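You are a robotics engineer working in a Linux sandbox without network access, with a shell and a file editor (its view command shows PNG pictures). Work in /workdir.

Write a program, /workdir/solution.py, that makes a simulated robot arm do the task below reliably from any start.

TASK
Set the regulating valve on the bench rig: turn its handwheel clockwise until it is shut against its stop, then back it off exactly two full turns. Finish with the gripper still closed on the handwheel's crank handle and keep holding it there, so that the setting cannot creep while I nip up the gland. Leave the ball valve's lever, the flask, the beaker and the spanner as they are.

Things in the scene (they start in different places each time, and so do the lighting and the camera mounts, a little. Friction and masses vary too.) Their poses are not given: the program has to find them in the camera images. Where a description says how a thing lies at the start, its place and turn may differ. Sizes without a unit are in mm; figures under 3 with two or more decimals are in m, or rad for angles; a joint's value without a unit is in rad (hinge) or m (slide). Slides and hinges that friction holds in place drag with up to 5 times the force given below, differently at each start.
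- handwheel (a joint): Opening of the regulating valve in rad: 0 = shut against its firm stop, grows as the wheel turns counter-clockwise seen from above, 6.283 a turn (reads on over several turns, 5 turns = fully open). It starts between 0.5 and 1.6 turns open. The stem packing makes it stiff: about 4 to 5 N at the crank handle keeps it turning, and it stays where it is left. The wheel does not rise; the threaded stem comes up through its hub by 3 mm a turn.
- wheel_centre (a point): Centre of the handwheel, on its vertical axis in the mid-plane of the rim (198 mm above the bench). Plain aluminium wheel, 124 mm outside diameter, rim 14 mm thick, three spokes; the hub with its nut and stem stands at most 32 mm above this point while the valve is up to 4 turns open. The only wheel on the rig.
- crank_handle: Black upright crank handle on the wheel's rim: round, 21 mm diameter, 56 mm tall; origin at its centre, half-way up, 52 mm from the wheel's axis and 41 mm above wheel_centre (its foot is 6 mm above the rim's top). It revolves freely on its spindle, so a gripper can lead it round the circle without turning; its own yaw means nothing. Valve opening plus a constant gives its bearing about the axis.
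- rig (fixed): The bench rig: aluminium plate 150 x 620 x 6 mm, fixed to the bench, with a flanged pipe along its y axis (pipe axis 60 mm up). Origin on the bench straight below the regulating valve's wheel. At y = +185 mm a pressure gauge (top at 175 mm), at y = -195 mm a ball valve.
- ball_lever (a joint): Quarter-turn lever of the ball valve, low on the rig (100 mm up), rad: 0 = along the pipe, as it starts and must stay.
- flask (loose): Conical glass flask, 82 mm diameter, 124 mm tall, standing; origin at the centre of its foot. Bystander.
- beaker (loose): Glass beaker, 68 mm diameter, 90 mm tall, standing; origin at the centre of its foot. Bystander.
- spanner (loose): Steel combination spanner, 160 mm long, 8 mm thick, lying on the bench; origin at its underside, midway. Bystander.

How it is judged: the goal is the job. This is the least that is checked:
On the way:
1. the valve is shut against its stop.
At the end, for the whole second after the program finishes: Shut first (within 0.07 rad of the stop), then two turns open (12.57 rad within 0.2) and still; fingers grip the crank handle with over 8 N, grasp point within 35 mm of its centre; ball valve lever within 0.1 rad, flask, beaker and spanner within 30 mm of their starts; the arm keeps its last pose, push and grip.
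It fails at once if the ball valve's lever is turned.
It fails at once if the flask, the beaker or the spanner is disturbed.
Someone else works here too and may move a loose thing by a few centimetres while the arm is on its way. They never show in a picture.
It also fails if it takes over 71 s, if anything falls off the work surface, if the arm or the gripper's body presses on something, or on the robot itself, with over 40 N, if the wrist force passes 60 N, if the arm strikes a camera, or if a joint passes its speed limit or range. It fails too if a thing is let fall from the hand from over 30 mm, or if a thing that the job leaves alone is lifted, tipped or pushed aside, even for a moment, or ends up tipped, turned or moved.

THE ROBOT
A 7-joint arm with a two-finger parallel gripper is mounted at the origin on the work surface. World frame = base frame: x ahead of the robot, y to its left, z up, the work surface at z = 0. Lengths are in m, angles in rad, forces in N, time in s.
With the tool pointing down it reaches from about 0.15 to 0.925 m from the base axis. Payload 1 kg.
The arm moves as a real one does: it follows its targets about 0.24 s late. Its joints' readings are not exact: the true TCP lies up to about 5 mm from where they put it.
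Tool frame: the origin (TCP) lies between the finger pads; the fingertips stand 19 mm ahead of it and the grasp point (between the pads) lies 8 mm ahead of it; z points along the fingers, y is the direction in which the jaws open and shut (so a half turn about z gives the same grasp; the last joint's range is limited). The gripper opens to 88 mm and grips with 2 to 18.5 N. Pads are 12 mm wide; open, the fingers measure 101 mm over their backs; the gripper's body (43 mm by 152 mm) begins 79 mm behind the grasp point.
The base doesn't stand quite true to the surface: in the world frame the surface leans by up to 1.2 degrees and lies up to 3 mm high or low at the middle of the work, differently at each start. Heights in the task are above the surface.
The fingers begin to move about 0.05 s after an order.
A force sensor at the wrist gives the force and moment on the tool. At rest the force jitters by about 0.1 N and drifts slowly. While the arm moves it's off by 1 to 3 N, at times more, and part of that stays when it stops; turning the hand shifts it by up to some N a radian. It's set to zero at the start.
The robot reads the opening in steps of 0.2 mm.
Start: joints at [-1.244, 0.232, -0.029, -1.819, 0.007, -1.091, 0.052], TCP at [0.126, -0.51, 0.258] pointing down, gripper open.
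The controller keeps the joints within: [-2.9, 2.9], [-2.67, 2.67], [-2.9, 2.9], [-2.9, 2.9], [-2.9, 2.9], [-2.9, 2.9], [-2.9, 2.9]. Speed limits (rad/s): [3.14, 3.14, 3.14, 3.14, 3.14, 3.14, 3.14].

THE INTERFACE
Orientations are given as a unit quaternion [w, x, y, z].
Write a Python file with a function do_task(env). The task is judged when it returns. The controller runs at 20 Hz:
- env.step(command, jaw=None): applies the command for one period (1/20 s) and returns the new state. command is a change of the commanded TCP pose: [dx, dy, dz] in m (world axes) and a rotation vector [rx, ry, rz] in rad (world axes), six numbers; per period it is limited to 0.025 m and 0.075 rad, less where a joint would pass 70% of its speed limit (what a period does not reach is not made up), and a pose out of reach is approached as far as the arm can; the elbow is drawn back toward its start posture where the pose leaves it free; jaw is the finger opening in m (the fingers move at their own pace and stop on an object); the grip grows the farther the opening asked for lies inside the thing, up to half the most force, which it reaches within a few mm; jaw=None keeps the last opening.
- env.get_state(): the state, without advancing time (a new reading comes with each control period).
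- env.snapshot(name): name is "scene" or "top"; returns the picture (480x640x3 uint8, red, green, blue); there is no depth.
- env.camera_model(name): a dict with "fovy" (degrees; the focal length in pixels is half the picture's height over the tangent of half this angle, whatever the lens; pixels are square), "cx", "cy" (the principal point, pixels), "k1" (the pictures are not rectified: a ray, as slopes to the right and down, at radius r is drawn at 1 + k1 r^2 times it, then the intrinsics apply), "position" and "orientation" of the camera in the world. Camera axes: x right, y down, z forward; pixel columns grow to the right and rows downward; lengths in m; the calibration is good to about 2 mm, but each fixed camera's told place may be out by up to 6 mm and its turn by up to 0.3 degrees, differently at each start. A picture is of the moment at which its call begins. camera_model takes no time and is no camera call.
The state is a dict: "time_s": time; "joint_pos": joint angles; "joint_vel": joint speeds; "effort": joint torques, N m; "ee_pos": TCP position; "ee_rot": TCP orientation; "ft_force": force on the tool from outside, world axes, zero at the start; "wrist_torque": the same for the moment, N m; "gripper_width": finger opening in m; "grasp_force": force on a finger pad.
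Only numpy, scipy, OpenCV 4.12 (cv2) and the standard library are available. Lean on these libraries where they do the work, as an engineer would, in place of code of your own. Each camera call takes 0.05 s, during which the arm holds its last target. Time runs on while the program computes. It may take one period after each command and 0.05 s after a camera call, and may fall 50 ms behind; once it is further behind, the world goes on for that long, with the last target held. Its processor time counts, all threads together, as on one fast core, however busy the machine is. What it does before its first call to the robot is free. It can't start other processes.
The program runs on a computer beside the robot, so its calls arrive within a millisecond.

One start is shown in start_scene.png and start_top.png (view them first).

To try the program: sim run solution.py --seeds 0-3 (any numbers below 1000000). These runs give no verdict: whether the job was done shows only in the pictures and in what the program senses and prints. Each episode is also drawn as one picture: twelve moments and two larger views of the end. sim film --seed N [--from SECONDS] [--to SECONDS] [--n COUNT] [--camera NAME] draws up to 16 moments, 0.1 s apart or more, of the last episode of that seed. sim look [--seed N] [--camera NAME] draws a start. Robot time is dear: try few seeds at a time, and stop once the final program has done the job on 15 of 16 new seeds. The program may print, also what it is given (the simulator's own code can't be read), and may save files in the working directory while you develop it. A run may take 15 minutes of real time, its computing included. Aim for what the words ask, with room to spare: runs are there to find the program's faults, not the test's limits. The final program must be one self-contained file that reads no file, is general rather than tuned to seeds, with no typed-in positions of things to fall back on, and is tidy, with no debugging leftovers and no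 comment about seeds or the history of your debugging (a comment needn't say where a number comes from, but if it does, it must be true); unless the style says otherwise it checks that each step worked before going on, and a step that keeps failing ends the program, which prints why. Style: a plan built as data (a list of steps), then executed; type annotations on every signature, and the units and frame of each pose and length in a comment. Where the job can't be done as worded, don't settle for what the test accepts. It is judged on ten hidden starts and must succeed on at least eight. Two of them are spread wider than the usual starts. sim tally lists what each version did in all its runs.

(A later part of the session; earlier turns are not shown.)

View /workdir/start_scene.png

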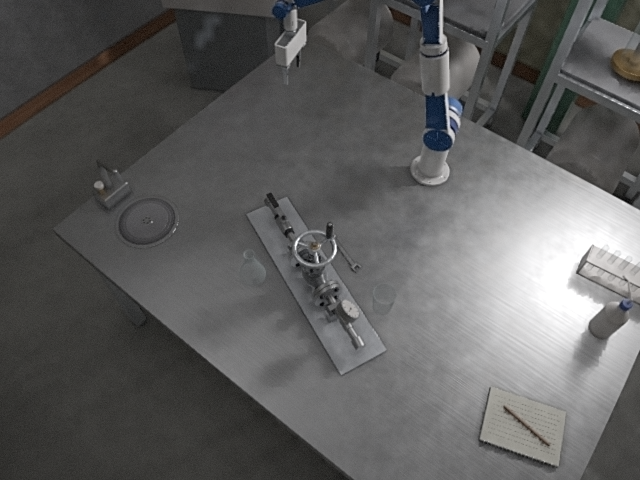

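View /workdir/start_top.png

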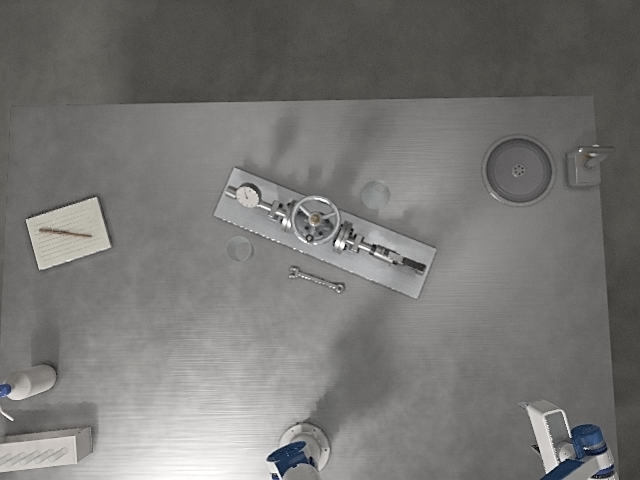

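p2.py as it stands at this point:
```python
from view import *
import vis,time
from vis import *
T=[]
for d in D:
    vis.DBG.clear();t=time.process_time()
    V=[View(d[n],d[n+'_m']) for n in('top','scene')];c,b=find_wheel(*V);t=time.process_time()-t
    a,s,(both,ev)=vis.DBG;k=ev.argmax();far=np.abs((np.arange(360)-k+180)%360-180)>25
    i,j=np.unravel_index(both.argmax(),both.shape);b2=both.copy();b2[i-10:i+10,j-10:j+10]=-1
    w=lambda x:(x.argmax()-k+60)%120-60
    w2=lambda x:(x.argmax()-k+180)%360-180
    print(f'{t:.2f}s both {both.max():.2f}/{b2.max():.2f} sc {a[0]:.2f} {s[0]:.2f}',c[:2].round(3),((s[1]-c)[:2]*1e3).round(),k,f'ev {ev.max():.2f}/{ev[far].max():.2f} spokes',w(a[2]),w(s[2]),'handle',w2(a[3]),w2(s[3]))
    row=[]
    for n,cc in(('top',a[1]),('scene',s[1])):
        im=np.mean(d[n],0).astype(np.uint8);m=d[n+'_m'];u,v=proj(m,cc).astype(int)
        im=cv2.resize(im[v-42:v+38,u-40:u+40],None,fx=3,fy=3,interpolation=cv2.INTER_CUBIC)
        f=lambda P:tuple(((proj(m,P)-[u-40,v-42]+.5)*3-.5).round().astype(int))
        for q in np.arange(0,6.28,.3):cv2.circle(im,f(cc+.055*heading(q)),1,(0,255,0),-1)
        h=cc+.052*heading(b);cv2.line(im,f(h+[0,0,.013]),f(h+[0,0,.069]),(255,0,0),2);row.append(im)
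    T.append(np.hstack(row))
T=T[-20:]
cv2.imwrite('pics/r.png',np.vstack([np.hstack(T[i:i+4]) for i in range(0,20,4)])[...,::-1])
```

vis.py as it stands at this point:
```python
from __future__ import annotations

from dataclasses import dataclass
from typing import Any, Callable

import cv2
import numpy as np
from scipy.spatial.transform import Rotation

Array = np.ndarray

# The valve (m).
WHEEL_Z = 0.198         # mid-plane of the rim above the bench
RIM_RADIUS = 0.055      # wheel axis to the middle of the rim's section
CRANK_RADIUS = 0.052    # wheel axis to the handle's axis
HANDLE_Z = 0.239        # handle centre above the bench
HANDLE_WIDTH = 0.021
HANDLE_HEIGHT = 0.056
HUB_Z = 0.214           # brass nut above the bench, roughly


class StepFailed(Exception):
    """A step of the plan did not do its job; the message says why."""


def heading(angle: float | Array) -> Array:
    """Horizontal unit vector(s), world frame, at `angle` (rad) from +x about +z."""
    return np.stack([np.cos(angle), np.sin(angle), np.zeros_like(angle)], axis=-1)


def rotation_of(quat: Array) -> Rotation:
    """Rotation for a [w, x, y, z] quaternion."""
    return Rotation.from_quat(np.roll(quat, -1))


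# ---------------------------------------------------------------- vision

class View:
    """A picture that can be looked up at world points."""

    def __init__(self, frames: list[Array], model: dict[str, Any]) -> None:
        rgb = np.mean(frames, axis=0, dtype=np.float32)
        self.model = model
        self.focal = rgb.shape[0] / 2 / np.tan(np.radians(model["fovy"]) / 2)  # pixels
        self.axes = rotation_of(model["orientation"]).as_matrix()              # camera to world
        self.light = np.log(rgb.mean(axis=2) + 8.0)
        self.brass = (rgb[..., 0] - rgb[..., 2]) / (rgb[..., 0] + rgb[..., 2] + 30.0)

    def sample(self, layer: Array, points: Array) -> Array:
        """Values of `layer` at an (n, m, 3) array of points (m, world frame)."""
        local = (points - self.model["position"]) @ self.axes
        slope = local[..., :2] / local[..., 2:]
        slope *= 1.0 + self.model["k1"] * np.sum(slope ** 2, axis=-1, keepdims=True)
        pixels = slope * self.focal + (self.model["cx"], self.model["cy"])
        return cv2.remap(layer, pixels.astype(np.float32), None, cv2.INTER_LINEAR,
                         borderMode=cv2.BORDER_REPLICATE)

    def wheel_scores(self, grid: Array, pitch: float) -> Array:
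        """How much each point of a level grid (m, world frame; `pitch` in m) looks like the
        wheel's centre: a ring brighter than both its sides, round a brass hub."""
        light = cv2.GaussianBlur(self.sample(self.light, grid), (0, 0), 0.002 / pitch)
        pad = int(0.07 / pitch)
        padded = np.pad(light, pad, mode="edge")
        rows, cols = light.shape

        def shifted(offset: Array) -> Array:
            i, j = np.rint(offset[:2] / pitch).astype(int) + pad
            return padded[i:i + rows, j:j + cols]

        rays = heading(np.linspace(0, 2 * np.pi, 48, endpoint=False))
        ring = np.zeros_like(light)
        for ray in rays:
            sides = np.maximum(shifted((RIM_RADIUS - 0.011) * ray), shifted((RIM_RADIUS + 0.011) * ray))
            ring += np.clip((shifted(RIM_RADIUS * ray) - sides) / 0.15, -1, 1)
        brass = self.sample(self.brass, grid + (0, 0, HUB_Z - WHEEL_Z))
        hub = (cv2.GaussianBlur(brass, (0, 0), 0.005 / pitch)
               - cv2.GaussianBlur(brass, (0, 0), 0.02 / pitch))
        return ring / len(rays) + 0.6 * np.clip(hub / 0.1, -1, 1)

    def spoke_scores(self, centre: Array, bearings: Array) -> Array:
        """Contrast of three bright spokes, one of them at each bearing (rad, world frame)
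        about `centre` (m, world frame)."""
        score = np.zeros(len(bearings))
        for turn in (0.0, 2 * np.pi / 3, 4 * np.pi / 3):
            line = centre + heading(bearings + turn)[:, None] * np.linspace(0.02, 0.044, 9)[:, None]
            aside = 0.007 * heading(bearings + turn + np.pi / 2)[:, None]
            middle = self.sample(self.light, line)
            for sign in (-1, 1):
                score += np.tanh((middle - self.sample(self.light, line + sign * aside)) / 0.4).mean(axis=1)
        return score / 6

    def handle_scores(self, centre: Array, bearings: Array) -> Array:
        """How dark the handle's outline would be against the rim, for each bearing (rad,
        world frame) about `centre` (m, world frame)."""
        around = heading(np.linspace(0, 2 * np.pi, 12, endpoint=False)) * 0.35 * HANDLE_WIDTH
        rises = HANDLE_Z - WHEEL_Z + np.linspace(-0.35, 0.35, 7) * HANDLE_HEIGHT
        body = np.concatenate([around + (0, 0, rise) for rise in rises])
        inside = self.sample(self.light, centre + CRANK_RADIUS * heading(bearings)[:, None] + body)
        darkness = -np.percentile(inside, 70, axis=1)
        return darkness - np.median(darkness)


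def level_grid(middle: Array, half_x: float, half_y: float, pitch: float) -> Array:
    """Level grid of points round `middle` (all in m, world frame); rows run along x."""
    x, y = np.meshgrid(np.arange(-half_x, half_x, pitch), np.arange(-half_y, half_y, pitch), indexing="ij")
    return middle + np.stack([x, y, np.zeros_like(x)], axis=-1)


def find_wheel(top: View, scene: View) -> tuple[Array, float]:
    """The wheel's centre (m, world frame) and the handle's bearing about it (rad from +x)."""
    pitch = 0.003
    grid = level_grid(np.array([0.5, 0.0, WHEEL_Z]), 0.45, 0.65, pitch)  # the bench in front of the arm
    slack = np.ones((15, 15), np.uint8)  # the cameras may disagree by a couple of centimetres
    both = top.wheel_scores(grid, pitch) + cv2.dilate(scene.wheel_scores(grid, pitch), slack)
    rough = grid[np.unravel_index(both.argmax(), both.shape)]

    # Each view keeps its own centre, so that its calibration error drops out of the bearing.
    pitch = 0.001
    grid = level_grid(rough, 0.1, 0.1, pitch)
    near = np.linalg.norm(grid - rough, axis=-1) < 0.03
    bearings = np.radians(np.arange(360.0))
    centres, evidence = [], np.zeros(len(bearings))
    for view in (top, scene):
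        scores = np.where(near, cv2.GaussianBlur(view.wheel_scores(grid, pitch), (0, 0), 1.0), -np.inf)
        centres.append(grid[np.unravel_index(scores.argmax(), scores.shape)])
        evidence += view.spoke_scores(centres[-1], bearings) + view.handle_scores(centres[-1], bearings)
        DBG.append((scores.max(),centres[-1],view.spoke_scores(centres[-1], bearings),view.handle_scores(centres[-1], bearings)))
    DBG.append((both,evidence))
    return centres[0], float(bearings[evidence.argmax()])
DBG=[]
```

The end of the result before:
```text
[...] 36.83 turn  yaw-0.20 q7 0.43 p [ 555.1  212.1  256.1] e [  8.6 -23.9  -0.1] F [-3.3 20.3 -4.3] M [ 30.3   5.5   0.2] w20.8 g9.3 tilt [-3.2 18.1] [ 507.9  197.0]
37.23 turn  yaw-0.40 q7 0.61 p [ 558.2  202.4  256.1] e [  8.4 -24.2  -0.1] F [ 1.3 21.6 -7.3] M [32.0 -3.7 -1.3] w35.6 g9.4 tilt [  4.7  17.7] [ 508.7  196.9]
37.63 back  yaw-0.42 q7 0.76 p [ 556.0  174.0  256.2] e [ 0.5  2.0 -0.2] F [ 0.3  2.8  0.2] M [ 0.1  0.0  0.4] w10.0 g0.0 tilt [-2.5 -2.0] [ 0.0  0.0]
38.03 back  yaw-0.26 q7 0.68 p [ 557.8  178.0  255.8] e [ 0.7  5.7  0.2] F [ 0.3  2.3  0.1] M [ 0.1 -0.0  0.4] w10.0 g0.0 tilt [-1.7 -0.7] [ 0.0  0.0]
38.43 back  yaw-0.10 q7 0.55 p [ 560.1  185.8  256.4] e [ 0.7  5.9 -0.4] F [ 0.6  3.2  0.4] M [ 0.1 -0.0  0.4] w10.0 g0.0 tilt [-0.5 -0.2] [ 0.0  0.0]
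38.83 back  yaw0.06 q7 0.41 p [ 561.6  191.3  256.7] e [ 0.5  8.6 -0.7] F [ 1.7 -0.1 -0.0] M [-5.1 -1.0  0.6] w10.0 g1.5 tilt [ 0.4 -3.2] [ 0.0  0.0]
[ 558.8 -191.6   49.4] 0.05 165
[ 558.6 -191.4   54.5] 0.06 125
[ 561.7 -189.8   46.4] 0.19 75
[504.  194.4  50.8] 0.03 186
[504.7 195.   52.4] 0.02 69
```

```bash
cd /workdir; cat > idn.py <<'E'
import pickle,sys,numpy as np
from vis import *
from scipy.signal import lfilter
np.set_printoptions(precision=3,suppress=True,linewidth=200)
for f in sys.argv[1:]:
  L=pickle.load(open(f,'rb'));G=lambda k:np.array([l[k] for l in L])
  P,Cm,tag,F,M=G('ee_pos'),G('cmd'),G('tag'),G('ft_force'),G('wrist_torque')
  X=rotation_of(G('ee_rot')[0]).as_matrix();yaw=np.array([np.arctan2(*rotation_of(q).as_matrix()[1::-1,0]) for q in G('ee_rot')])
  free=np.isin(tag,['go','down','rot']);best=[]
  def mod(d,a):
      x=np.vstack([np.repeat(Cm[:1],d,0),Cm])[:len(Cm)]-Cm[0];return lfilter([a],[1,a-1],x,axis=0)+Cm[0]
  for d in range(5):
    for a in np.arange(.1,1,.01):best.append(((mod(d,a)-P)[free].std(0).mean()*1e3,d,a))
  e,d,a=min(best);print(e,d,a,[min(b for b in best if b[1]==k) for k in range(4)])
  A=np.c_[np.ones(len(L)),np.cos(yaw),np.sin(yaw)]
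  for Z in(F,M):
      co=np.linalg.lstsq(A[free],Z[free],rcond=None)[0];Z-=A@co;print(co.T.ravel(),'res',Z[free].std(0))
  tu=np.isin(tag,['turn','spin'])&(abs(G('gripper_width')-.0208)<.0003)
  print('lever',np.linalg.lstsq(F[tu],M[tu],rcond=None)[0].T)
  az=np.arctan2(P[:,1],P[:,0]);cyl=lambda V:np.c_[(V*heading(az)).sum(1),(V*heading(az+np.pi/2)).sum(1),V[:,2]]
  D=cyl(P-mod(d,a))*1e3;Fc=cyl(F);co=np.linalg.lstsq(np.c_[Fc,np.ones(len(L))][tu],D[tu],rcond=None)[0];print('C',co.T,(D-np.c_[Fc,np.ones(len(L))]@co)[tu].std(0))
  print('Fz~',np.linalg.lstsq(Fc[tu,:2],Fc[tu,2],rcond=None)[0])
E
python3 idn.py logs/x_*
```

```text
0.3907278418614249 3 0.3799999999999999 [(np.float64(1.0733337785214643), 0, np.float64(0.17999999999999997)), (np.float64(0.6721094929490662), 1, np.float64(0.21999999999999995)), (np.float64(0.39814443694985807), 2, np.float64(0.2799999999999999)), (np.float64(0.3907278418614249), 3, np.float64(0.3799999999999999))]
[-0.85  -3.576 -1.567 -3.799  1.621 -3.647 -0.095  0.018  0.002] res [0.346 0.368 0.363]
[-0.133  0.057 -0.125  0.03   0.124  0.053  0.037 -0.003  0.037] res [0.005 0.006 0.004]
lever [[-0.012  0.164 -0.019]
 [-0.195  0.006 -0.042]
 [-0.001  0.004 -0.003]]
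C [[ 0.789  0.089  0.574  2.172]
 [-0.313  1.148 -0.774  1.13 ]
 [-0.    -0.074  0.     0.04 ]] [0.806 1.153 0.262]
Fz~ [-0.637  0.157]
0.46433949204440184 2 0.2699999999999999 [(np.float64(1.239933544186193), 0, np.float64(0.17999999999999997)), (np.float64(0.7881301715908441), 1, np.float64(0.20999999999999996)), (np.float64(0.46433949204440184), 2, np.float64(0.2699999999999999)), (np.float64(0.5188442399454949), 3, np.float64(0.3699999999999999))]
[-1.573  2.407 -1.023  2.279  1.05   2.329  0.06  -0.063 -0.128] res [0.399 0.335 0.43 ]
[ 0.007  0.005  0.011  0.009 -0.009  0.004  0.028  0.028  0.035] res [0.005 0.004 0.004]
lever [[-0.017  0.167 -0.021]
 [-0.145  0.016  0.047]
 [-0.001 -0.    -0.001]]
C [[ 0.563 -0.081  0.178  0.59 ]
 [-0.251  1.143 -0.482 -2.078]
 [ 0.215 -0.046  0.345  0.537]] [1.005 1.108 0.265]
Fz~ [-0.937 -0.282]
```

```bash
cd /workdir; python3 - <<'E'
s=open('vis.py').read()
s=s.replace('''            sides = np.maximum(shifted((RIM_RADIUS - 0.011) * ray), shifted((RIM_RADIUS + 0.011) * ray))
            ring += np.clip((shifted(RIM_RADIUS * ray) - sides) / 0.15, -1, 1)
''','''            inner, outer = (np.minimum(shifted((RIM_RADIUS + side * 0.006) * ray),
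                                       shifted((RIM_RADIUS + side * 0.010) * ray)) for side in (-1, 1))
            ring += np.clip((shifted(RIM_RADIUS * ray) - np.maximum(inner, outer)) / 0.15, -0.3, 1)
''')
a=s.index('        """How dark the handle');b=s.index('def level_grid')
s=s[:a]+'''        """How much darker than the rest of the wheel, and than its own two sides, the handle
        would be at each bearing (rad, world frame) about `centre` (m, world frame)."""
        rises = HANDLE_Z - WHEEL_Z + np.linspace(-0.35, 0.35, 7) * HANDLE_HEIGHT
        axis = centre + CRANK_RADIUS * heading(bearings)[:, None] + np.outer(rises, (0, 0, 1))
        sight = axis - self.model["position"]
        across = HANDLE_WIDTH * heading(np.arctan2(sight[..., 1], sight[..., 0]) + np.pi / 2)
        left, dark_left, dark_right, right = (self.sample(self.light, axis + share * across)
                                              for share in (-0.7, -0.3, 0.3, 0.7))
        edges = np.tanh(np.minimum(left - dark_left, right - dark_right) / 0.4).mean(axis=1)
        shade = np.maximum(dark_left, dark_right).mean(axis=1)
        return edges + np.tanh(np.median(shade) - shade)


'''+s[b:]
open('vis.py','w').write(s)
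E
python3 p2.py
```

```text
0.15s both 2.47/1.35 sc 1.21 1.32 [0.498 0.205] [10. -6.] 330 ev 2.88/1.52 spokes 1 1 handle -74 -4
0.12s both 2.37/1.08 sc 1.27 1.14 [ 0.46  -0.099] [-6.  8.] 26 ev 3.38/0.70 spokes 0 -60 handle -1 0
0.11s both 2.39/0.83 sc 1.22 1.20 [ 0.453 -0.201] [3. 4.] 242 ev 3.99/1.37 spokes -2 -2 handle -1 1
0.11s both 2.29/1.10 sc 1.24 1.11 [ 0.564 -0.19 ] [-19.  -2.] 77 ev 3.64/1.14 spokes 3 4 handle -1 -2
0.11s both 2.73/0.88 sc 1.29 1.40 [0.484 0.104] [-2. -6.] 198 ev 4.16/0.98 spokes -1 -1 handle 1 1
0.11s both 2.54/0.68 sc 1.38 1.19 [0.618 0.053] [-3.  1.] 59 ev 3.68/1.05 spokes 2 3 handle -1 0
0.11s both 2.38/0.89 sc 1.37 1.02 [0.689 0.039] [-8.  4.] 269 ev 3.47/1.59 spokes -2 -1 handle -69 2
0.11s both 1.58/0.43 sc 1.12 0.43 [ 0.548 -0.019] [6. 0.] 176 ev 3.89/1.03 spokes -1 1 handle -1 0
0.11s both 1.61/0.62 sc 1.25 0.35 [0.516 0.094] [6. 1.] 139 ev 3.70/0.81 spokes 2 -40 handle -1 3
0.11s both 2.73/1.17 sc 1.32 1.37 [ 0.542 -0.161] [-7.  4.] 81 ev 4.01/1.22 spokes 3 -1 handle 0 -1
0.12s both 2.11/0.70 sc 1.36 0.78 [0.557 0.024] [0. 6.] 15 ev 3.24/0.61 spokes 1 3 handle 1 -1
0.12s both 2.22/0.79 sc 1.27 1.00 [0.517 0.115] [ 3. -2.] 224 ev 3.84/0.77 spokes -1 0 handle -1 2
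0.12s both 2.55/1.18 sc 1.26 1.31 [0.44  0.186] [ 7. -3.] 333 ev 4.36/0.98 spokes 0 1 handle 4 0
0.11s both 2.45/1.05 sc 1.27 1.21 [0.598 0.046] [-6. -1.] 219 ev 4.20/0.66 spokes -1 -2 handle 0 2
0.12s both 2.54/0.64 sc 1.42 1.12 [ 0.533 -0.043] [2. 1.] 103 ev 3.72/1.39 spokes 1 2 handle 0 -4
0.12s both 2.23/0.63 sc 1.22 1.03 [0.558 0.211] [-1. -1.] 41 ev 3.68/1.15 spokes 4 3 handle -2 0
0.11s both 2.71/1.48 sc 1.34 1.37 [0.505 0.087] [ 6. 13.] 55 ev 3.67/1.48 spokes 3 1 handle 0 -1
0.11s both 2.06/0.79 sc 1.26 0.81 [ 0.512 -0.182] [11. -6.] 256 ev 4.68/1.47 spokes -1 -1 handle 1 1
0.11s both 2.61/0.86 sc 1.35 1.27 [ 0.575 -0.024] [1. 5.] 167 ev 3.24/0.89 spokes 2 -2 handle -2 1
0.12s both 2.55/1.37 sc 1.29 1.25 [0.654 0.015] [-10.  -3.] 258 ev 4.47/1.48 spokes -4 -2 handle 0 0
```

```bash
cd /workdir; cat > head.txt <<'E'
"""Shut the regulating valve by its crank handle, back it off two turns and keep hold of it.

The cameras give the wheel's centre and the handle's bearing; the fingers then find the handle
exactly. The handle is led round with the jaws facing along its path, so that a finger pushes it.
The wrist cannot follow for a whole turn, so it lets go and winds back half a turn as needed.

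Units are m, rad, N and s. Positions, directions and forces are in the world (robot base) frame
unless a comment says otherwise. The tool always points down; its yaw is the heading of its x axis.
Bearings, headings and yaws are measured from world +x, counter-clockwise seen from above.
"""
from __future__ import annotations

from dataclasses import dataclass
from typing import Any, Callable

import cv2
import numpy as np
from scipy.spatial.transform import Rotation

Array = np.ndarray
UP = np.array([0.0, 0.0, 1.0])
SHUT, OPEN = -1, 1          # senses of turning: clockwise, counter-clockwise

# The valve.
WHEEL_Z = 0.198             # m above the bench: mid-plane of the rim
HUB_Z = 0.214               # m above the bench: the brass nut, roughly
HANDLE_Z = 0.239            # m above the bench: centre of the handle
HANDLE_WIDTH = 0.021        # m
HANDLE_HEIGHT = 0.056       # m
RIM_RADIUS = 0.055          # m from the wheel's axis to the middle of the rim's section
CRANK_RADIUS = 0.052        # m from the wheel's axis to the handle's axis
NOMINAL_DRAG = 4.5          # N at the handle
LEAST_TO_STOP = 0.5 * 2 * np.pi     # rad: the valve starts at least this far open...
MOST_TO_STOP = 1.6 * 2 * np.pi      # rad: ...and at most this far
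BACK_OFF = 2 * 2 * np.pi            # rad

# The robot.
PERIOD = 0.05               # s
SMOOTHING = 0.13            # s: the part of the arm's lag that rounds off its path
SENSOR_LEVER = 0.167        # m from the wrist sensor down to the grasp point
# m/N: how the TCP yields to a force; axes: away from the base, round the base, up.
COMPLIANCE = 1e-3 * np.array([[0.65, 0.0, 0.3], [0.0, 1.15, 0.0], [0.3, 0.0, 0.4]])
WRIST_RANGE = 2.7           # rad: the last joint is kept within plus or minus this
MAX_YAW_STEP = 0.074        # rad per period

# How the job is done.
GRIP_Z = HANDLE_Z + 0.015   # m, world z of the TCP: pads on the handle, fingertips above the hub
HOVER_Z = GRIP_Z + 0.07     # m, world z of the TCP: fingertips above everything on the rig
JAW_WIDE = 0.070            # m: opening to come down over the handle
JAW_CLEAR = 0.040           # m: opening to turn the hand round the handle
JAW_GRIP = 0.010            # m: opening asked for to get the full grip
FAST, SLOW = 1.2, 0.6       # rad/s of the wheel: in the clear, and where the stop may come
WHEEL_ACCELERATION = 3.0    # rad/s^2
STOP_FORCE = 4.0            # N beyond the drag that marks the stop
MAX_FORCE = 30.0            # N at the fingers at which a move is given up


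class StepFailed(Exception):
    """A step of the plan did not do its job; the message says why."""


def heading(angle: float | Array) -> Array:
    """Level unit vector(s), world frame, at `angle` (rad)."""
    return np.stack([np.cos(angle), np.sin(angle), np.zeros_like(angle)], axis=-1)


def bearing_of(vector: Array) -> float:
    """Heading (rad) of a vector in the world frame."""
    return float(np.arctan2(vector[1], vector[0]))


def nearest(angle: float, to: float, period: float = 2 * np.pi) -> float:
    """`angle` plus the whole number of periods that brings it nearest `to` (all rad)."""
    return angle + period * round((to - angle) / period)


def rotation_of(quat: Array) -> Array:
    """Rotation matrix of a [w, x, y, z] quaternion."""
    return Rotation.from_quat(np.roll(quat, -1)).as_matrix()


E
cat > vision.txt <<'E'
# ---------------------------------------------------------------- seeing

class View:
    """One camera's picture, looked up at world points."""

    def __init__(self, frames: list[Array], model: dict[str, Any]) -> None:
        rgb = np.mean(frames, axis=0, dtype=np.float32)
        self.model = model
        self.focal = rgb.shape[0] / 2 / np.tan(np.radians(model["fovy"]) / 2)  # pixels
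        self.axes = rotation_of(model["orientation"])                          # camera to world
        self.light = np.log(rgb.mean(axis=2) + 8.0)
        self.brass = (rgb[..., 0] - rgb[..., 2]) / (rgb[..., 0] + rgb[..., 2] + 30.0)

    def sample(self, layer: Array, points: Array) -> Array:
        """Values of `layer` at an (n, m, 3) array of points (m, world frame)."""
        local = (points - self.model["position"]) @ self.axes
        slope = local[..., :2] / local[..., 2:]
        slope *= 1.0 + self.model["k1"] * np.sum(slope ** 2, axis=-1, keepdims=True)
        pixels = slope * self.focal + (self.model["cx"], self.model["cy"])
        return cv2.remap(layer, pixels.astype(np.float32), None, cv2.INTER_LINEAR,
                         borderMode=cv2.BORDER_REPLICATE)

    def wheel_scores(self, grid: Array, pitch: float) -> Array:
        """How much each point of a level grid (m, world frame; `pitch` in m) looks like the
        wheel's centre: a ring brighter than both its sides, round a brass hub."""
        light = cv2.GaussianBlur(self.sample(self.light, grid), (0, 0), 0.002 / pitch)
        pad = int(0.07 / pitch)
        padded = np.pad(light, pad, mode="edge")
        rows, cols = light.shape

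        def beside_rim(ray: Array, outward: float) -> Array:
            """Brightness `outward` (m) of the rim's middle, along `ray` from each grid point."""
            i, j = np.rint((RIM_RADIUS + outward) * ray[:2] / pitch).astype(int) + pad
            return padded[i:i + rows, j:j + cols]

        rays = heading(np.linspace(0, 2 * np.pi, 48, endpoint=False))
        ring = np.zeros_like(light)
        for ray in rays:
            inner = np.minimum(beside_rim(ray, -0.006), beside_rim(ray, -0.010))
            outer = np.minimum(beside_rim(ray, 0.006), beside_rim(ray, 0.010))
            ring += np.clip((beside_rim(ray, 0.0) - np.maximum(inner, outer)) / 0.15, -0.3, 1)
        brass = self.sample(self.brass, grid + (HUB_Z - WHEEL_Z) * UP)
        hub = (cv2.GaussianBlur(brass, (0, 0), 0.005 / pitch)
               - cv2.GaussianBlur(brass, (0, 0), 0.02 / pitch))
        return ring / len(rays) + 0.6 * np.clip(hub / 0.1, -1, 1)

    def spoke_scores(self, centre: Array, bearings: Array) -> Array:
        """Contrast of three bright spokes, one of them at each bearing (rad) about `centre`
        (m, world frame). The handle stands at the end of a spoke."""
        radii = np.linspace(0.02, 0.044, 9)[:, None]  # m, between hub and rim
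        contrasts = []
        for spoke in (bearings, bearings + 2 * np.pi / 3, bearings - 2 * np.pi / 3):
            line = centre + heading(spoke)[:, None] * radii
            aside = 0.007 * heading(spoke + np.pi / 2)[:, None]  # m
            middle = self.sample(self.light, line)
            contrasts += [middle - self.sample(self.light, side) for side in (line - aside, line + aside)]
        return np.tanh(np.hstack(contrasts) / 0.4).mean(axis=1)

    def handle_scores(self, centre: Array, bearings: Array) -> Array:
        """How much darker than its own two sides, and than the rest of the circle, the handle
        would be at each bearing (rad) about `centre` (m, world frame)."""
        rises = HANDLE_Z - WHEEL_Z + np.linspace(-0.35, 0.35, 7) * HANDLE_HEIGHT  # m above the rim
        axis = centre + CRANK_RADIUS * heading(bearings)[:, None] + np.outer(rises, UP)
        sight = axis - self.model["position"]
        across = HANDLE_WIDTH * heading(np.arctan2(sight[..., 1], sight[..., 0]) + np.pi / 2)
        left, dark_left, dark_right, right = (self.sample(self.light, axis + share * across)
                                              for share in (-0.7, -0.3, 0.3, 0.7))
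        edges = np.tanh(np.minimum(left - dark_left, right - dark_right) / 0.4).mean(axis=1)
        shade = np.maximum(dark_left, dark_right).mean(axis=1)
        return edges + np.tanh(np.median(shade) - shade)


def level_grid(middle: Array, half_x: float, half_y: float, pitch: float) -> Array:
    """Level grid of points round `middle` (all in m, world frame); the first index runs along x."""
    x, y = np.meshgrid(np.arange(-half_x, half_x, pitch), np.arange(-half_y, half_y, pitch), indexing="ij")
    return middle + np.stack([x, y, np.zeros_like(x)], axis=-1)


def find_wheel(top: View, scene: View) -> tuple[Array, float]:
    """The wheel's centre (m, world frame) and the handle's bearing about it (rad)."""
    pitch = 0.003  # m
    grid = level_grid(np.array([0.5, 0.0, WHEEL_Z]), 0.45, 0.65, pitch)  # the bench ahead of the arm
    slack = np.ones((15, 15), np.uint8)  # grid cells by which the cameras may disagree
    both = top.wheel_scores(grid, pitch) + cv2.dilate(scene.wheel_scores(grid, pitch), slack)
    rough = grid[np.unravel_index(both.argmax(), both.shape)]
    if both.max() < 1.0:
        raise StepFailed("no handwheel shows in the pictures")

    # Each view keeps its own centre, so that its calibration error drops out of the bearing.
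    pitch = 0.001  # m
    grid = level_grid(rough, 0.1, 0.1, pitch)
    near = np.linalg.norm(grid - rough, axis=-1) < 0.03
    bearings = np.radians(np.arange(360.0))
    centres, evidence = [], np.zeros(len(bearings))
    for view in (top, scene):
        scores = np.where(near, cv2.GaussianBlur(view.wheel_scores(grid, pitch), (0, 0), 1.0), -np.inf)
        centre = grid[np.unravel_index(scores.argmax(), scores.shape)]
        evidence += view.spoke_scores(centre, bearings) + view.handle_scores(centre, bearings)
        centres.append(centre)
    bearing = float(bearings[evidence.argmax()])
    if evidence.max() - evidence[np.cos(bearings - bearing) < 0.85].max() < 0.3:
        raise StepFailed("the crank handle does not stand out in the pictures")
    # The slanting view counts for less: an error in the bench's height shifts what it sees.
    return np.average(centres, axis=0, weights=(0.7, 0.3)), bearing


E
cat > body.txt <<'E'
# ---------------------------------------------------------------- moving and feeling

class Arm:
    """The arm with its tool pointing down: absolute targets and a corrected force reading."""

    def __init__(self, env: Any) -> None:
        self.env = env
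        self.state = env.get_state()
        self.target = self.position.copy()      # m, world frame: the commanded TCP
        self.target_yaw = bearing_of(rotation_of(self.state["ee_rot"])[:, 0])  # rad, not wrapped
        # Normal equations of the sensor's zero, which has a fixed part and one that turns with the hand.
        self.zero_gram = 1e-2 * np.eye(3)
        self.zero_sum = np.zeros((3, 3))

    @property
    def position(self) -> Array:
        """Measured TCP (m, world frame)."""
        return np.asarray(self.state["ee_pos"])

    @property
    def yaw(self) -> float:
        """Measured yaw (rad), on the same turn as the commanded one."""
        return nearest(bearing_of(rotation_of(self.state["ee_rot"])[:, 0]), self.target_yaw)

    @property
    def wrist(self) -> float:
        """Angle (rad) at which the last joint will end up; it falls as the yaw grows."""
        return self.state["joint_pos"][6] + self.yaw - self.target_yaw

    @property
    def gripping(self) -> bool:
        """Whether the pads press on something as wide as the handle."""
        return abs(self.state["gripper_width"] - HANDLE_WIDTH) < 0.0015 and self.state["grasp_force"] > 8.0

    @property
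    def force(self) -> Array:
        """Force on the fingers (N, world frame)."""
        reading, basis = self._sense()
        return reading - basis @ np.linalg.solve(self.zero_gram, self.zero_sum)

    def _sense(self) -> tuple[Array, Array]:
        """Raw force (N, world frame) and the terms of its zero at this yaw. The level part is
        taken from the moment, which is much the steadier reading while the arm moves."""
        moment = self.state["wrist_torque"]
        reading = np.array([-moment[1] / SENSOR_LEVER, moment[0] / SENSOR_LEVER, self.state["ft_force"][2]])
        yaw = self.yaw
        return reading, np.array([1.0, np.cos(yaw), np.sin(yaw)])

    def learn_zero(self) -> None:
        """Take the present reading as one of an empty hand."""
        reading, basis = self._sense()
        self.zero_gram += np.outer(basis, basis)
        self.zero_sum += np.outer(basis, reading)

    def give(self, force: Array) -> Array:
        """How far (m, world frame) the TCP yields to `force` (N, world frame)."""
        axes = Rotation.from_rotvec(bearing_of(self.position) * UP).as_matrix()
        return axes @ COMPLIANCE @ axes.T @ force

    def command(self, target: Array, yaw: float, jaw: float | None = None) -> None:
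        """Aim the TCP at `target` (m, world frame) and `yaw` (rad) for a period; `jaw` in m."""
        shift = target - self.target
        shift *= 0.024 / max(np.linalg.norm(shift), 0.024)
        twist = float(np.clip(yaw - self.target_yaw, -MAX_YAW_STEP, MAX_YAW_STEP))
        self.state = self.env.step([*shift, 0.0, 0.0, twist], jaw)
        self.target = self.target + shift
        self.target_yaw += twist

    def wait(self, seconds: float, jaw: float | None = None) -> None:
        """Keep the pose; `jaw` in m."""
        for _ in range(round(seconds / PERIOD)):
            self.command(self.target, self.target_yaw, jaw)

    def move(self, target: Array, yaw: float, speed: float, jaw: float, guard: float = MAX_FORCE) -> None:
        """Move the empty hand straight to `target` (m, world frame) and `yaw` (rad) at a mean
        `speed` (m/s), the jaws `jaw` (m) apart. Backs up and fails at a force over `guard` (N)."""
        start, start_yaw = self.target, self.target_yaw
        count = int(max(np.linalg.norm(target - start) / speed / PERIOD, abs(yaw - start_yaw) / MAX_YAW_STEP)) + 1
        for share in np.arange(1, count + 1) / count:
            eased = share ** 2 * (3 - 2 * share)
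            self.command(start + eased * (target - start), start_yaw + share * (yaw - start_yaw), jaw)
            if np.linalg.norm(self.force) > guard:
                self.command(self.position + 0.005 * UP, self.target_yaw)
                raise StepFailed("the hand ran into something")

    def settle(self, seconds: float) -> None:
        """Let the empty hand come to rest, reading the sensor's zero meanwhile."""
        for _ in range(round(seconds / PERIOD)):
            self.wait(PERIOD)
            if self.state["grasp_force"] < 0.2 and np.linalg.norm(self.force) < 8.0:
                self.learn_zero()


class Crank:
    """Where the handle's circle lies and how far round it the handle is.

    A Kalman filter refines the circle from the path of the TCP. Its state (m) is the centre's
    world x and y, and how far outside the handle's own circle the TCP rides in the present grip.
    """

    def __init__(self, centre: Array, bearing: float) -> None:
        self.fit = np.array([centre[0], centre[1], 0.0])
        self.covariance = np.diag([0.003, 0.003, 0.001]) ** 2
        self.angle = bearing        # rad: the handle's bearing, counted on over whole turns
        self.drag = NOMINAL_DRAG    # N at the handle to keep the wheel turning

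    @property
    def centre(self) -> Array:
        """The wheel's axis at the height of the TCP (m, world frame)."""
        return np.array([self.fit[0], self.fit[1], GRIP_Z])

    @property
    def offset(self) -> float:
        """How far (m) the TCP is outside the handle's axis."""
        return float(self.fit[2])

    def handle(self) -> Array:
        """The TCP position (m, world frame) that has the handle in the middle of the pads."""
        return self.centre + CRANK_RADIUS * heading(self.angle)

    def new_grip(self) -> None:
        """Forget how the handle sat between the pads."""
        self.fit[2] = 0.0
        self.covariance[2, :] = self.covariance[:, 2] = 0.0
        self.covariance[2, 2] = 0.002 ** 2

    def track(self, tcp: Array) -> None:
        """Update from the position (m, world frame) of the TCP as it holds the handle."""
        spoke = (tcp - self.centre)[:2]
        radius = np.linalg.norm(spoke)
        slope = np.array([*(spoke / radius), 1.0])
        self.covariance += np.diag([1e-5, 1e-5, 3e-5]) ** 2
        gain = self.covariance @ slope / (slope @ self.covariance @ slope + 0.0005 ** 2)
        self.fit += gain * (radius - CRANK_RADIUS - self.offset)
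        self.covariance -= np.outer(gain, slope @ self.covariance)
        self.angle = nearest(bearing_of(tcp - self.centre), self.angle)


class Job:
    """The actions that the plan is made of, and what they learn."""

    def __init__(self, env: Any) -> None:
        self.env = env
        self.arm = Arm(env)
        self.home = self.arm.position.copy()    # m, world frame: the arm hides nothing from here
        self.crank: Crank
        self.start_angle: float                 # rad: the handle's bearing when first gripped
        self.shut_angle: float                  # rad: the handle's bearing against the stop
        self.trim = np.zeros(2)                 # N, outward and up: eases the side load on the handle

    # Actions of the plan.

    def look(self) -> None:
        """Find the wheel and its handle in the two cameras."""
        top, scene = (View([self.env.snapshot(name) for _ in range(3)], self.env.camera_model(name))
                      for name in ("top", "scene"))
        self.crank = Crank(*find_wheel(top, scene))

    def withdraw(self) -> None:
        """Take the open hand up and out of the cameras' way."""
        arm = self.arm
        arm.move(np.array([*arm.target[:2], HOVER_Z]), arm.target_yaw, 0.1, JAW_WIDE)
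        arm.move(np.array([*self.home[:2], HOVER_Z]), arm.target_yaw, 0.3, JAW_WIDE)
        arm.wait(0.3)

    def straddle(self) -> None:
        """Bring the open jaws down round the handle, facing across its path."""
        arm, handle = self.arm, self.crank.handle()
        above = np.array([*handle[:2], HOVER_Z])
        # Of the two yaws that do, take the one that leaves the wrist most room for shutting.
        level_wrist = arm.target_yaw + arm.wrist + bearing_of(handle) - bearing_of(arm.target)
        yaw = nearest(self.crank.angle, level_wrist + WRIST_RANGE - 0.2 - np.pi / 2, np.pi) - np.pi / 2
        arm.settle(0.1)
        arm.move(np.array([*arm.target[:2], HOVER_Z]), arm.target_yaw, 0.15, JAW_WIDE)
        arm.move(above, yaw, 0.25, JAW_WIDE)
        arm.wait(0.3)
        arm.settle(0.3)
        if np.linalg.norm(arm.position - above) > 0.015:
            raise StepFailed("the arm does not reach the handle")
        arm.target = arm.position.copy()  # takes up what the controller fell short on the way
        arm.move(handle, yaw, 0.06, JAW_WIDE, guard=10.0)
        arm.settle(0.3)
        if np.linalg.norm(arm.force) > 5.0 or np.linalg.norm(arm.position - handle) > 0.005:
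            raise StepFailed("the fingers did not come down clear of the handle")

    def take_hold(self) -> None:
        """Feel for the handle across its path and along it, ending gripped along it."""
        arm, crank = self.arm, self.crank
        across = arm.target_yaw
        for _ in range(2):
            squarely = True
            for yaw in (across, across + np.pi / 2):
                if yaw != arm.target_yaw:
                    arm.wait(0.15, JAW_WIDE)
                    arm.move(crank.handle(), yaw, 0.05, JAW_CLEAR + 0.01)
                    arm.settle(0.3)
                self.pinch()
                squarely &= arm.gripping
                if arm.state["gripper_width"] > JAW_GRIP + 0.002:
                    jaw_axis = heading(yaw + np.pi / 2)
                    crank.fit[:2] += ((arm.position - crank.handle()) @ jaw_axis) * jaw_axis[:2]
            if squarely:
                self.start_angle = crank.angle
                return
        raise StepFailed("the fingers do not close on the handle")

    def shut(self) -> None:
        """Turn clockwise until the wheel stands against its stop under a firm push."""
        crank = self.crank
        self.turn(self.start_angle - LEAST_TO_STOP + 0.5, FAST, SHUT)
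        while self.turn(self.start_angle - MOST_TO_STOP - 1.0, SLOW, SHUT):
            if self.stands_firm():
                self.shut_angle = crank.angle
                return
        raise StepFailed("the wheel turns on without meeting its stop")

    def back_off(self) -> None:
        """Turn counter-clockwise to two turns from the stop."""
        goal = self.shut_angle + BACK_OFF
        if self.turn(goal, FAST, OPEN):
            raise StepFailed("the wheel jams on the way open")
        for _ in range(4):
            self.relax(0.6)
            error = goal - self.crank.angle
            if abs(error) < 0.04:
                return
            self.turn(goal, SLOW, OPEN if error > 0 else SHUT)
        raise StepFailed(f"the wheel stays {error:.2f} rad from its setting")

    def hold(self) -> None:
        """Stand still on the handle, and check the grip and the setting."""
        self.relax(0.6)
        self.arm.wait(0.5)
        self.crank.track(self.arm.position)
        opening = self.crank.angle - self.shut_angle
        if not self.arm.gripping or abs(opening - BACK_OFF) > 0.1:
            raise StepFailed(f"the hold is not sound (valve {opening:.2f} rad open)")
        print(f"Valve shut, backed off {opening / (2 * np.pi):.3f} turns and held"
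              f" with {self.arm.state['grasp_force']:.1f} N.")

    def regrip(self, twist: float = 0.0) -> None:
        """Let go, turn the hand by `twist` (rad) and grip the handle again in mid-pad."""
        arm, crank = self.arm, self.crank
        handle, yaw = crank.handle(), nearest(crank.angle, arm.target_yaw, np.pi) + twist
        for _ in range(3):  # unload the arm first, or it would spring on
            arm.command(handle, arm.target_yaw)
        arm.move(handle, yaw, 0.05, JAW_CLEAR)
        arm.settle(0.15 if twist else 0.6)
        for _ in range(15):
            arm.wait(PERIOD, JAW_GRIP)
            if arm.gripping:
                crank.new_grip()
                self.trim[:] = 0.0
                return
        raise StepFailed("the fingers do not close on the handle again")

    # What the actions are built from.

    def pinch(self) -> None:
        """Close the jaws gently while the arm gives way, so that it centres on the handle."""
        arm = self.arm
        jaw_axis = heading(arm.target_yaw + np.pi / 2)
        jaw, closed = arm.state["gripper_width"], 0.0
        while closed < 0.3:
            jaw = max(jaw - 0.04 * PERIOD, JAW_GRIP)
            give = arm.give((arm.force @ jaw_axis) * jaw_axis)
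            arm.command(arm.target + 0.15 * (give @ jaw_axis) * jaw_axis, arm.target_yaw, jaw)
            closed += PERIOD * (jaw == JAW_GRIP)

    def lead(self, angle: float, rate: float, push: float) -> float:
        """For one period, lead the handle at bearing `angle` (rad) and `rate` (rad/s), leaning on
        it with `push` (N). Returns the force it takes (N). Counter-clockwise is positive."""
        arm, crank = self.arm, self.crank
        outward, along = heading(angle), heading(angle + np.pi / 2)
        point = crank.centre + (CRANK_RADIUS + crank.offset) * outward + SMOOTHING * rate * CRANK_RADIUS * along
        lean = arm.give(push * along + self.trim[0] * outward + self.trim[1] * UP)
        arm.command(point + lean, nearest(angle, arm.target_yaw, np.pi))
        force = arm.force
        if arm.state["gripper_width"] < HANDLE_WIDTH - 0.003:
            raise StepFailed("the handle slipped out of the fingers")
        if np.linalg.norm(force) > MAX_FORCE:
            raise StepFailed("the handle takes too much force")
        crank.track(arm.position)
        self.trim += (0.1 * (force @ heading(crank.angle)), 0.05 * force[2])
        return float(-force @ heading(crank.angle + np.pi / 2))

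    def relax(self, seconds: float) -> None:
        """Hold the handle where it is, without leaning on it."""
        for _ in range(round(seconds / PERIOD)):
            self.lead(self.crank.angle, 0.0, 0.0)

    def turn(self, goal: float, speed: float, sense: int) -> bool:
        """Turn the wheel in `sense` to bearing `goal` (rad) at `speed` (rad/s), winding the wrist
        back as needed. Returns True if the wheel resisted on the way."""
        while sense * (goal - self.crank.angle) > 0:
            if self.wrist_room(sense) < min(0.4, sense * (goal - self.crank.angle)):
                self.regrip(-sense * np.pi)
            last = sense * (goal - self.crank.angle) < self.wrist_room(sense)
            if self.stroke(goal, speed, sense):
                return True
            if last:
                break
        return False

    def wrist_room(self, sense: int) -> float:
        """How far (rad) the hand can still turn in `sense`."""
        return WRIST_RANGE + sense * self.arm.wrist

    def stroke(self, goal: float, speed: float, sense: int) -> bool:
        """Turn in one grip toward `goal` (rad) at `speed` (rad/s) as far as the wrist allows.
        Returns True, at once, if the wheel resists with clearly more than its drag."""
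        crank = self.crank
        angle, rate, idle = crank.angle, 0.0, 0.0
        while idle < 0.3:
            left = max(min(sense * (goal - angle), self.wrist_room(sense)), 0.0)
            rate = min(speed, rate + WHEEL_ACCELERATION * PERIOD,
                       np.sqrt(2 * WHEEL_ACCELERATION * left), left / PERIOD)
            angle += sense * rate * PERIOD
            idle += PERIOD * (left < 0.01)
            before = crank.angle
            force = sense * self.lead(angle, sense * rate, sense * crank.drag)
            moving = sense * (crank.angle - before) > 0.5 * SLOW * PERIOD
            if moving:
                crank.drag += 0.05 * (force - crank.drag)
            elif force > crank.drag + STOP_FORCE:
                return True
        return False

    def stands_firm(self) -> bool:
        """Lean clockwise on the handle with well over the drag; True if it does not move."""
        crank = self.crank
        wanted = crank.drag + STOP_FORCE
        push, angles, forces = wanted, [], []
        for _ in range(20):
            forces.append(-self.lead(crank.angle, 0.0, -push))
            angles.append(crank.angle)
            push += 0.08 * (wanted - forces[-1])
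        return np.ptp(angles[-10:]) < 0.015 and np.mean(forces[-10:]) > crank.drag + STOP_FORCE / 2


# ---------------------------------------------------------------- the plan

Action = Callable[[Job], None]


@dataclass(frozen=True)
class Step:
    """One step of the plan. Its actions raise StepFailed when their checks do not hold."""

    name: str
    actions: tuple[Action, ...]
    recovery: tuple[Action, ...] = ()   # done before each further try
    tries: int = 3


PLAN: list[Step] = [
    Step("find the handwheel", (Job.look,)),
    Step("grip the crank handle", (Job.straddle, Job.take_hold), recovery=(Job.withdraw, Job.look)),
    Step("shut the valve", (Job.shut,), recovery=(Job.regrip,)),
    Step("back off two turns", (Job.back_off,), recovery=(Job.regrip,)),
    Step("hold the setting", (Job.hold,), recovery=(Job.regrip, Job.back_off)),
]


def run_step(job: Job, step: Step) -> bool:
    """Carry out a step, recovering and trying again if it fails; True if it worked."""
    for attempt in range(step.tries):
        try:
            for action in (step.recovery if attempt else ()) + step.actions:
                action(job)
            return True
        except StepFailed as failure:
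            print(f"Try {attempt + 1} to {step.name} failed: {failure}.")
    return False


def do_task(env: Any) -> None:
    """Run the plan, ending at the first step that keeps failing."""
    job = Job(env)
    for step in PLAN:
        if not run_step(job, step):
            job.arm.command(job.arm.position, job.arm.target_yaw)
            print(f"Stopped: could not {step.name}.")
            return
E
cat head.txt vision.txt body.txt > solution.py; rm head.txt vision.txt body.txt
cat > dbg.txt <<'E'

import pickle,sys
_do=do_task
def do_task(env):
    L=[];J=[];pics={}
    oc=Arm.command;oi=Job.__init__;ofw=find_wheel
    def init(self,env):oi(self,env);J.append(self)
    def cmd(self,t,y,jaw=None):
        oc(self,t,y,jaw);j=J[0];f=sys._getframe(1);names=[]
        while f and f.f_code.co_name!='run_step':names.append(f.f_code.co_name);f=f.f_back
        c=getattr(j,'crank',None)
        L.append(dict(self.state,cmd=self.target.copy(),yaw=self.target_yaw,myaw=self.yaw,tag='/'.join(names[::-1][:3]),F=self.force,fit=c.fit.copy(),ang=c.angle,drag=c.drag,trim=j.trim.copy()))
    ol=Job.look
    Arm.command=cmd;Job.__init__=init
    pics={n:[env.snapshot(n)] for n in('top','scene')};pics.update({n+'_m':env.camera_model(n) for n in('top','scene')})
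    try:_do(env)
    finally:
        j=J[0];k=f"{pics['top_m']['position'][0]:.5f}"
        pics['end']={n:env.snapshot(n) for n in('top','scene')}
        pickle.dump(L,open(f'logs/{k}.pkl','wb'));pickle.dump(pics,open(f'logs/p_{k}.pic','wb'))
        st=[l for l in L if 'stroke' in l['tag']]
        if st:
            fr=np.array([l['F']@heading(l['ang']) for l in st])
            print(k,'vis err',((L[0]['fit']-L[-1]['fit'])[:2]*1e3).round(1),'c',L[-1]['fit'][:2].round(3),'drag %.1f'%np.median([l['drag'] for l in st]),'turns %.2f'%((j.start_angle-getattr(j,'shut_angle',0))/6.283),
             'Fr max %.1f'%abs(fr).max(),'Fz %.1f'%max(abs(l['F'][2]) for l in L),'off %.1f'%max(abs(l['fit'][2]*1e3) for l in L),'w',min(l['gripper_width'] for l in st),max(l['gripper_width'] for l in st),'q7 %.2f'%max(abs(l['joint_pos'][6]) for l in L),'Fend',L[-1]['F'].round(1),'tgrip %.1f'%st[0]['time_s'],'firm',sum('firm' in l['tag'] for l in L)//20)
E
cat > sh.py <<'E'
import pickle,sys,numpy as np
from solution import heading
np.set_printoptions(precision=1,suppress=True,linewidth=200,floatmode='fixed',sign=' ')
L=pickle.load(open(sys.argv[1],'rb'));t0,t1,k=map(float,sys.argv[2:5])
for l in [l for l in L if t0<=l['time_s']<=t1][::int(k)]:
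    a=l['ang'];A=np.array([heading(a),heading(a+np.pi/2),[0,0,1]])
    print(f"{l['time_s']:.2f} {l['tag'][-16:]:16} a{a:.3f} sk{(l['myaw']-a+1.57)%np.pi-1.57:.2f} q{l['joint_pos'][6]:.2f}",'e',A@(l['cmd']-l['ee_pos'])*1e3,'F',A@l['F'],f"w{l['gripper_width']*1e3:.1f} g{l['grasp_force']:.1f}",l['fit']*1e3,f"d{l['drag']:.1f}",l['trim'])
E
cat solution.py dbg.txt > t.py; sim run t.py --seeds 0-1
```

```text
seed 0: ran (55.48 s, 0.08 s of it while the program computed)
  peaks (forces smoothed over 0.04 s; joint_speed as a share of its limit): {'wrist_N': 12.93, 'joint_speed': 0.45}
  printed:
    Valve shut, backed off 2.004 turns and held with 9.3 N.
    0.42903 vis err [-0.5  1. ] c [ 0.559 -0.192] drag 4.5 turns 1.36 Fr max 5.2 Fz 5.7 off 1.3 w 0.020640000000000002 0.020812 q7 2.71 Fend [ 5.  -5.4 -1.8] tgrip 10.2 firm 1
seed 1: ran (51.19 s, 0.14 s of it while the program computed)
  peaks (forces smoothed over 0.04 s; joint_speed as a share of its limit): {'wrist_N': 11.87, 'joint_speed': 0.45}
  printed:
    Valve shut, backed off 1.996 turns and held with 9.3 N.
    0.43284 vis err [-2.9  8.9] c [0.504 0.194] drag 4.7 turns 0.86 Fr max 5.0 Fz 6.0 off 0.9 w 0.020640000000000002 0.020812 q7 2.71 Fend [ 3.9  4.7 -3.8] tgrip 11.1 firm 1
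seed 0 drawn, picture: /workdir/pics/film_24_0.png
seed 1 drawn, picture: /workdir/pics/film_24_1.png
2 run
```

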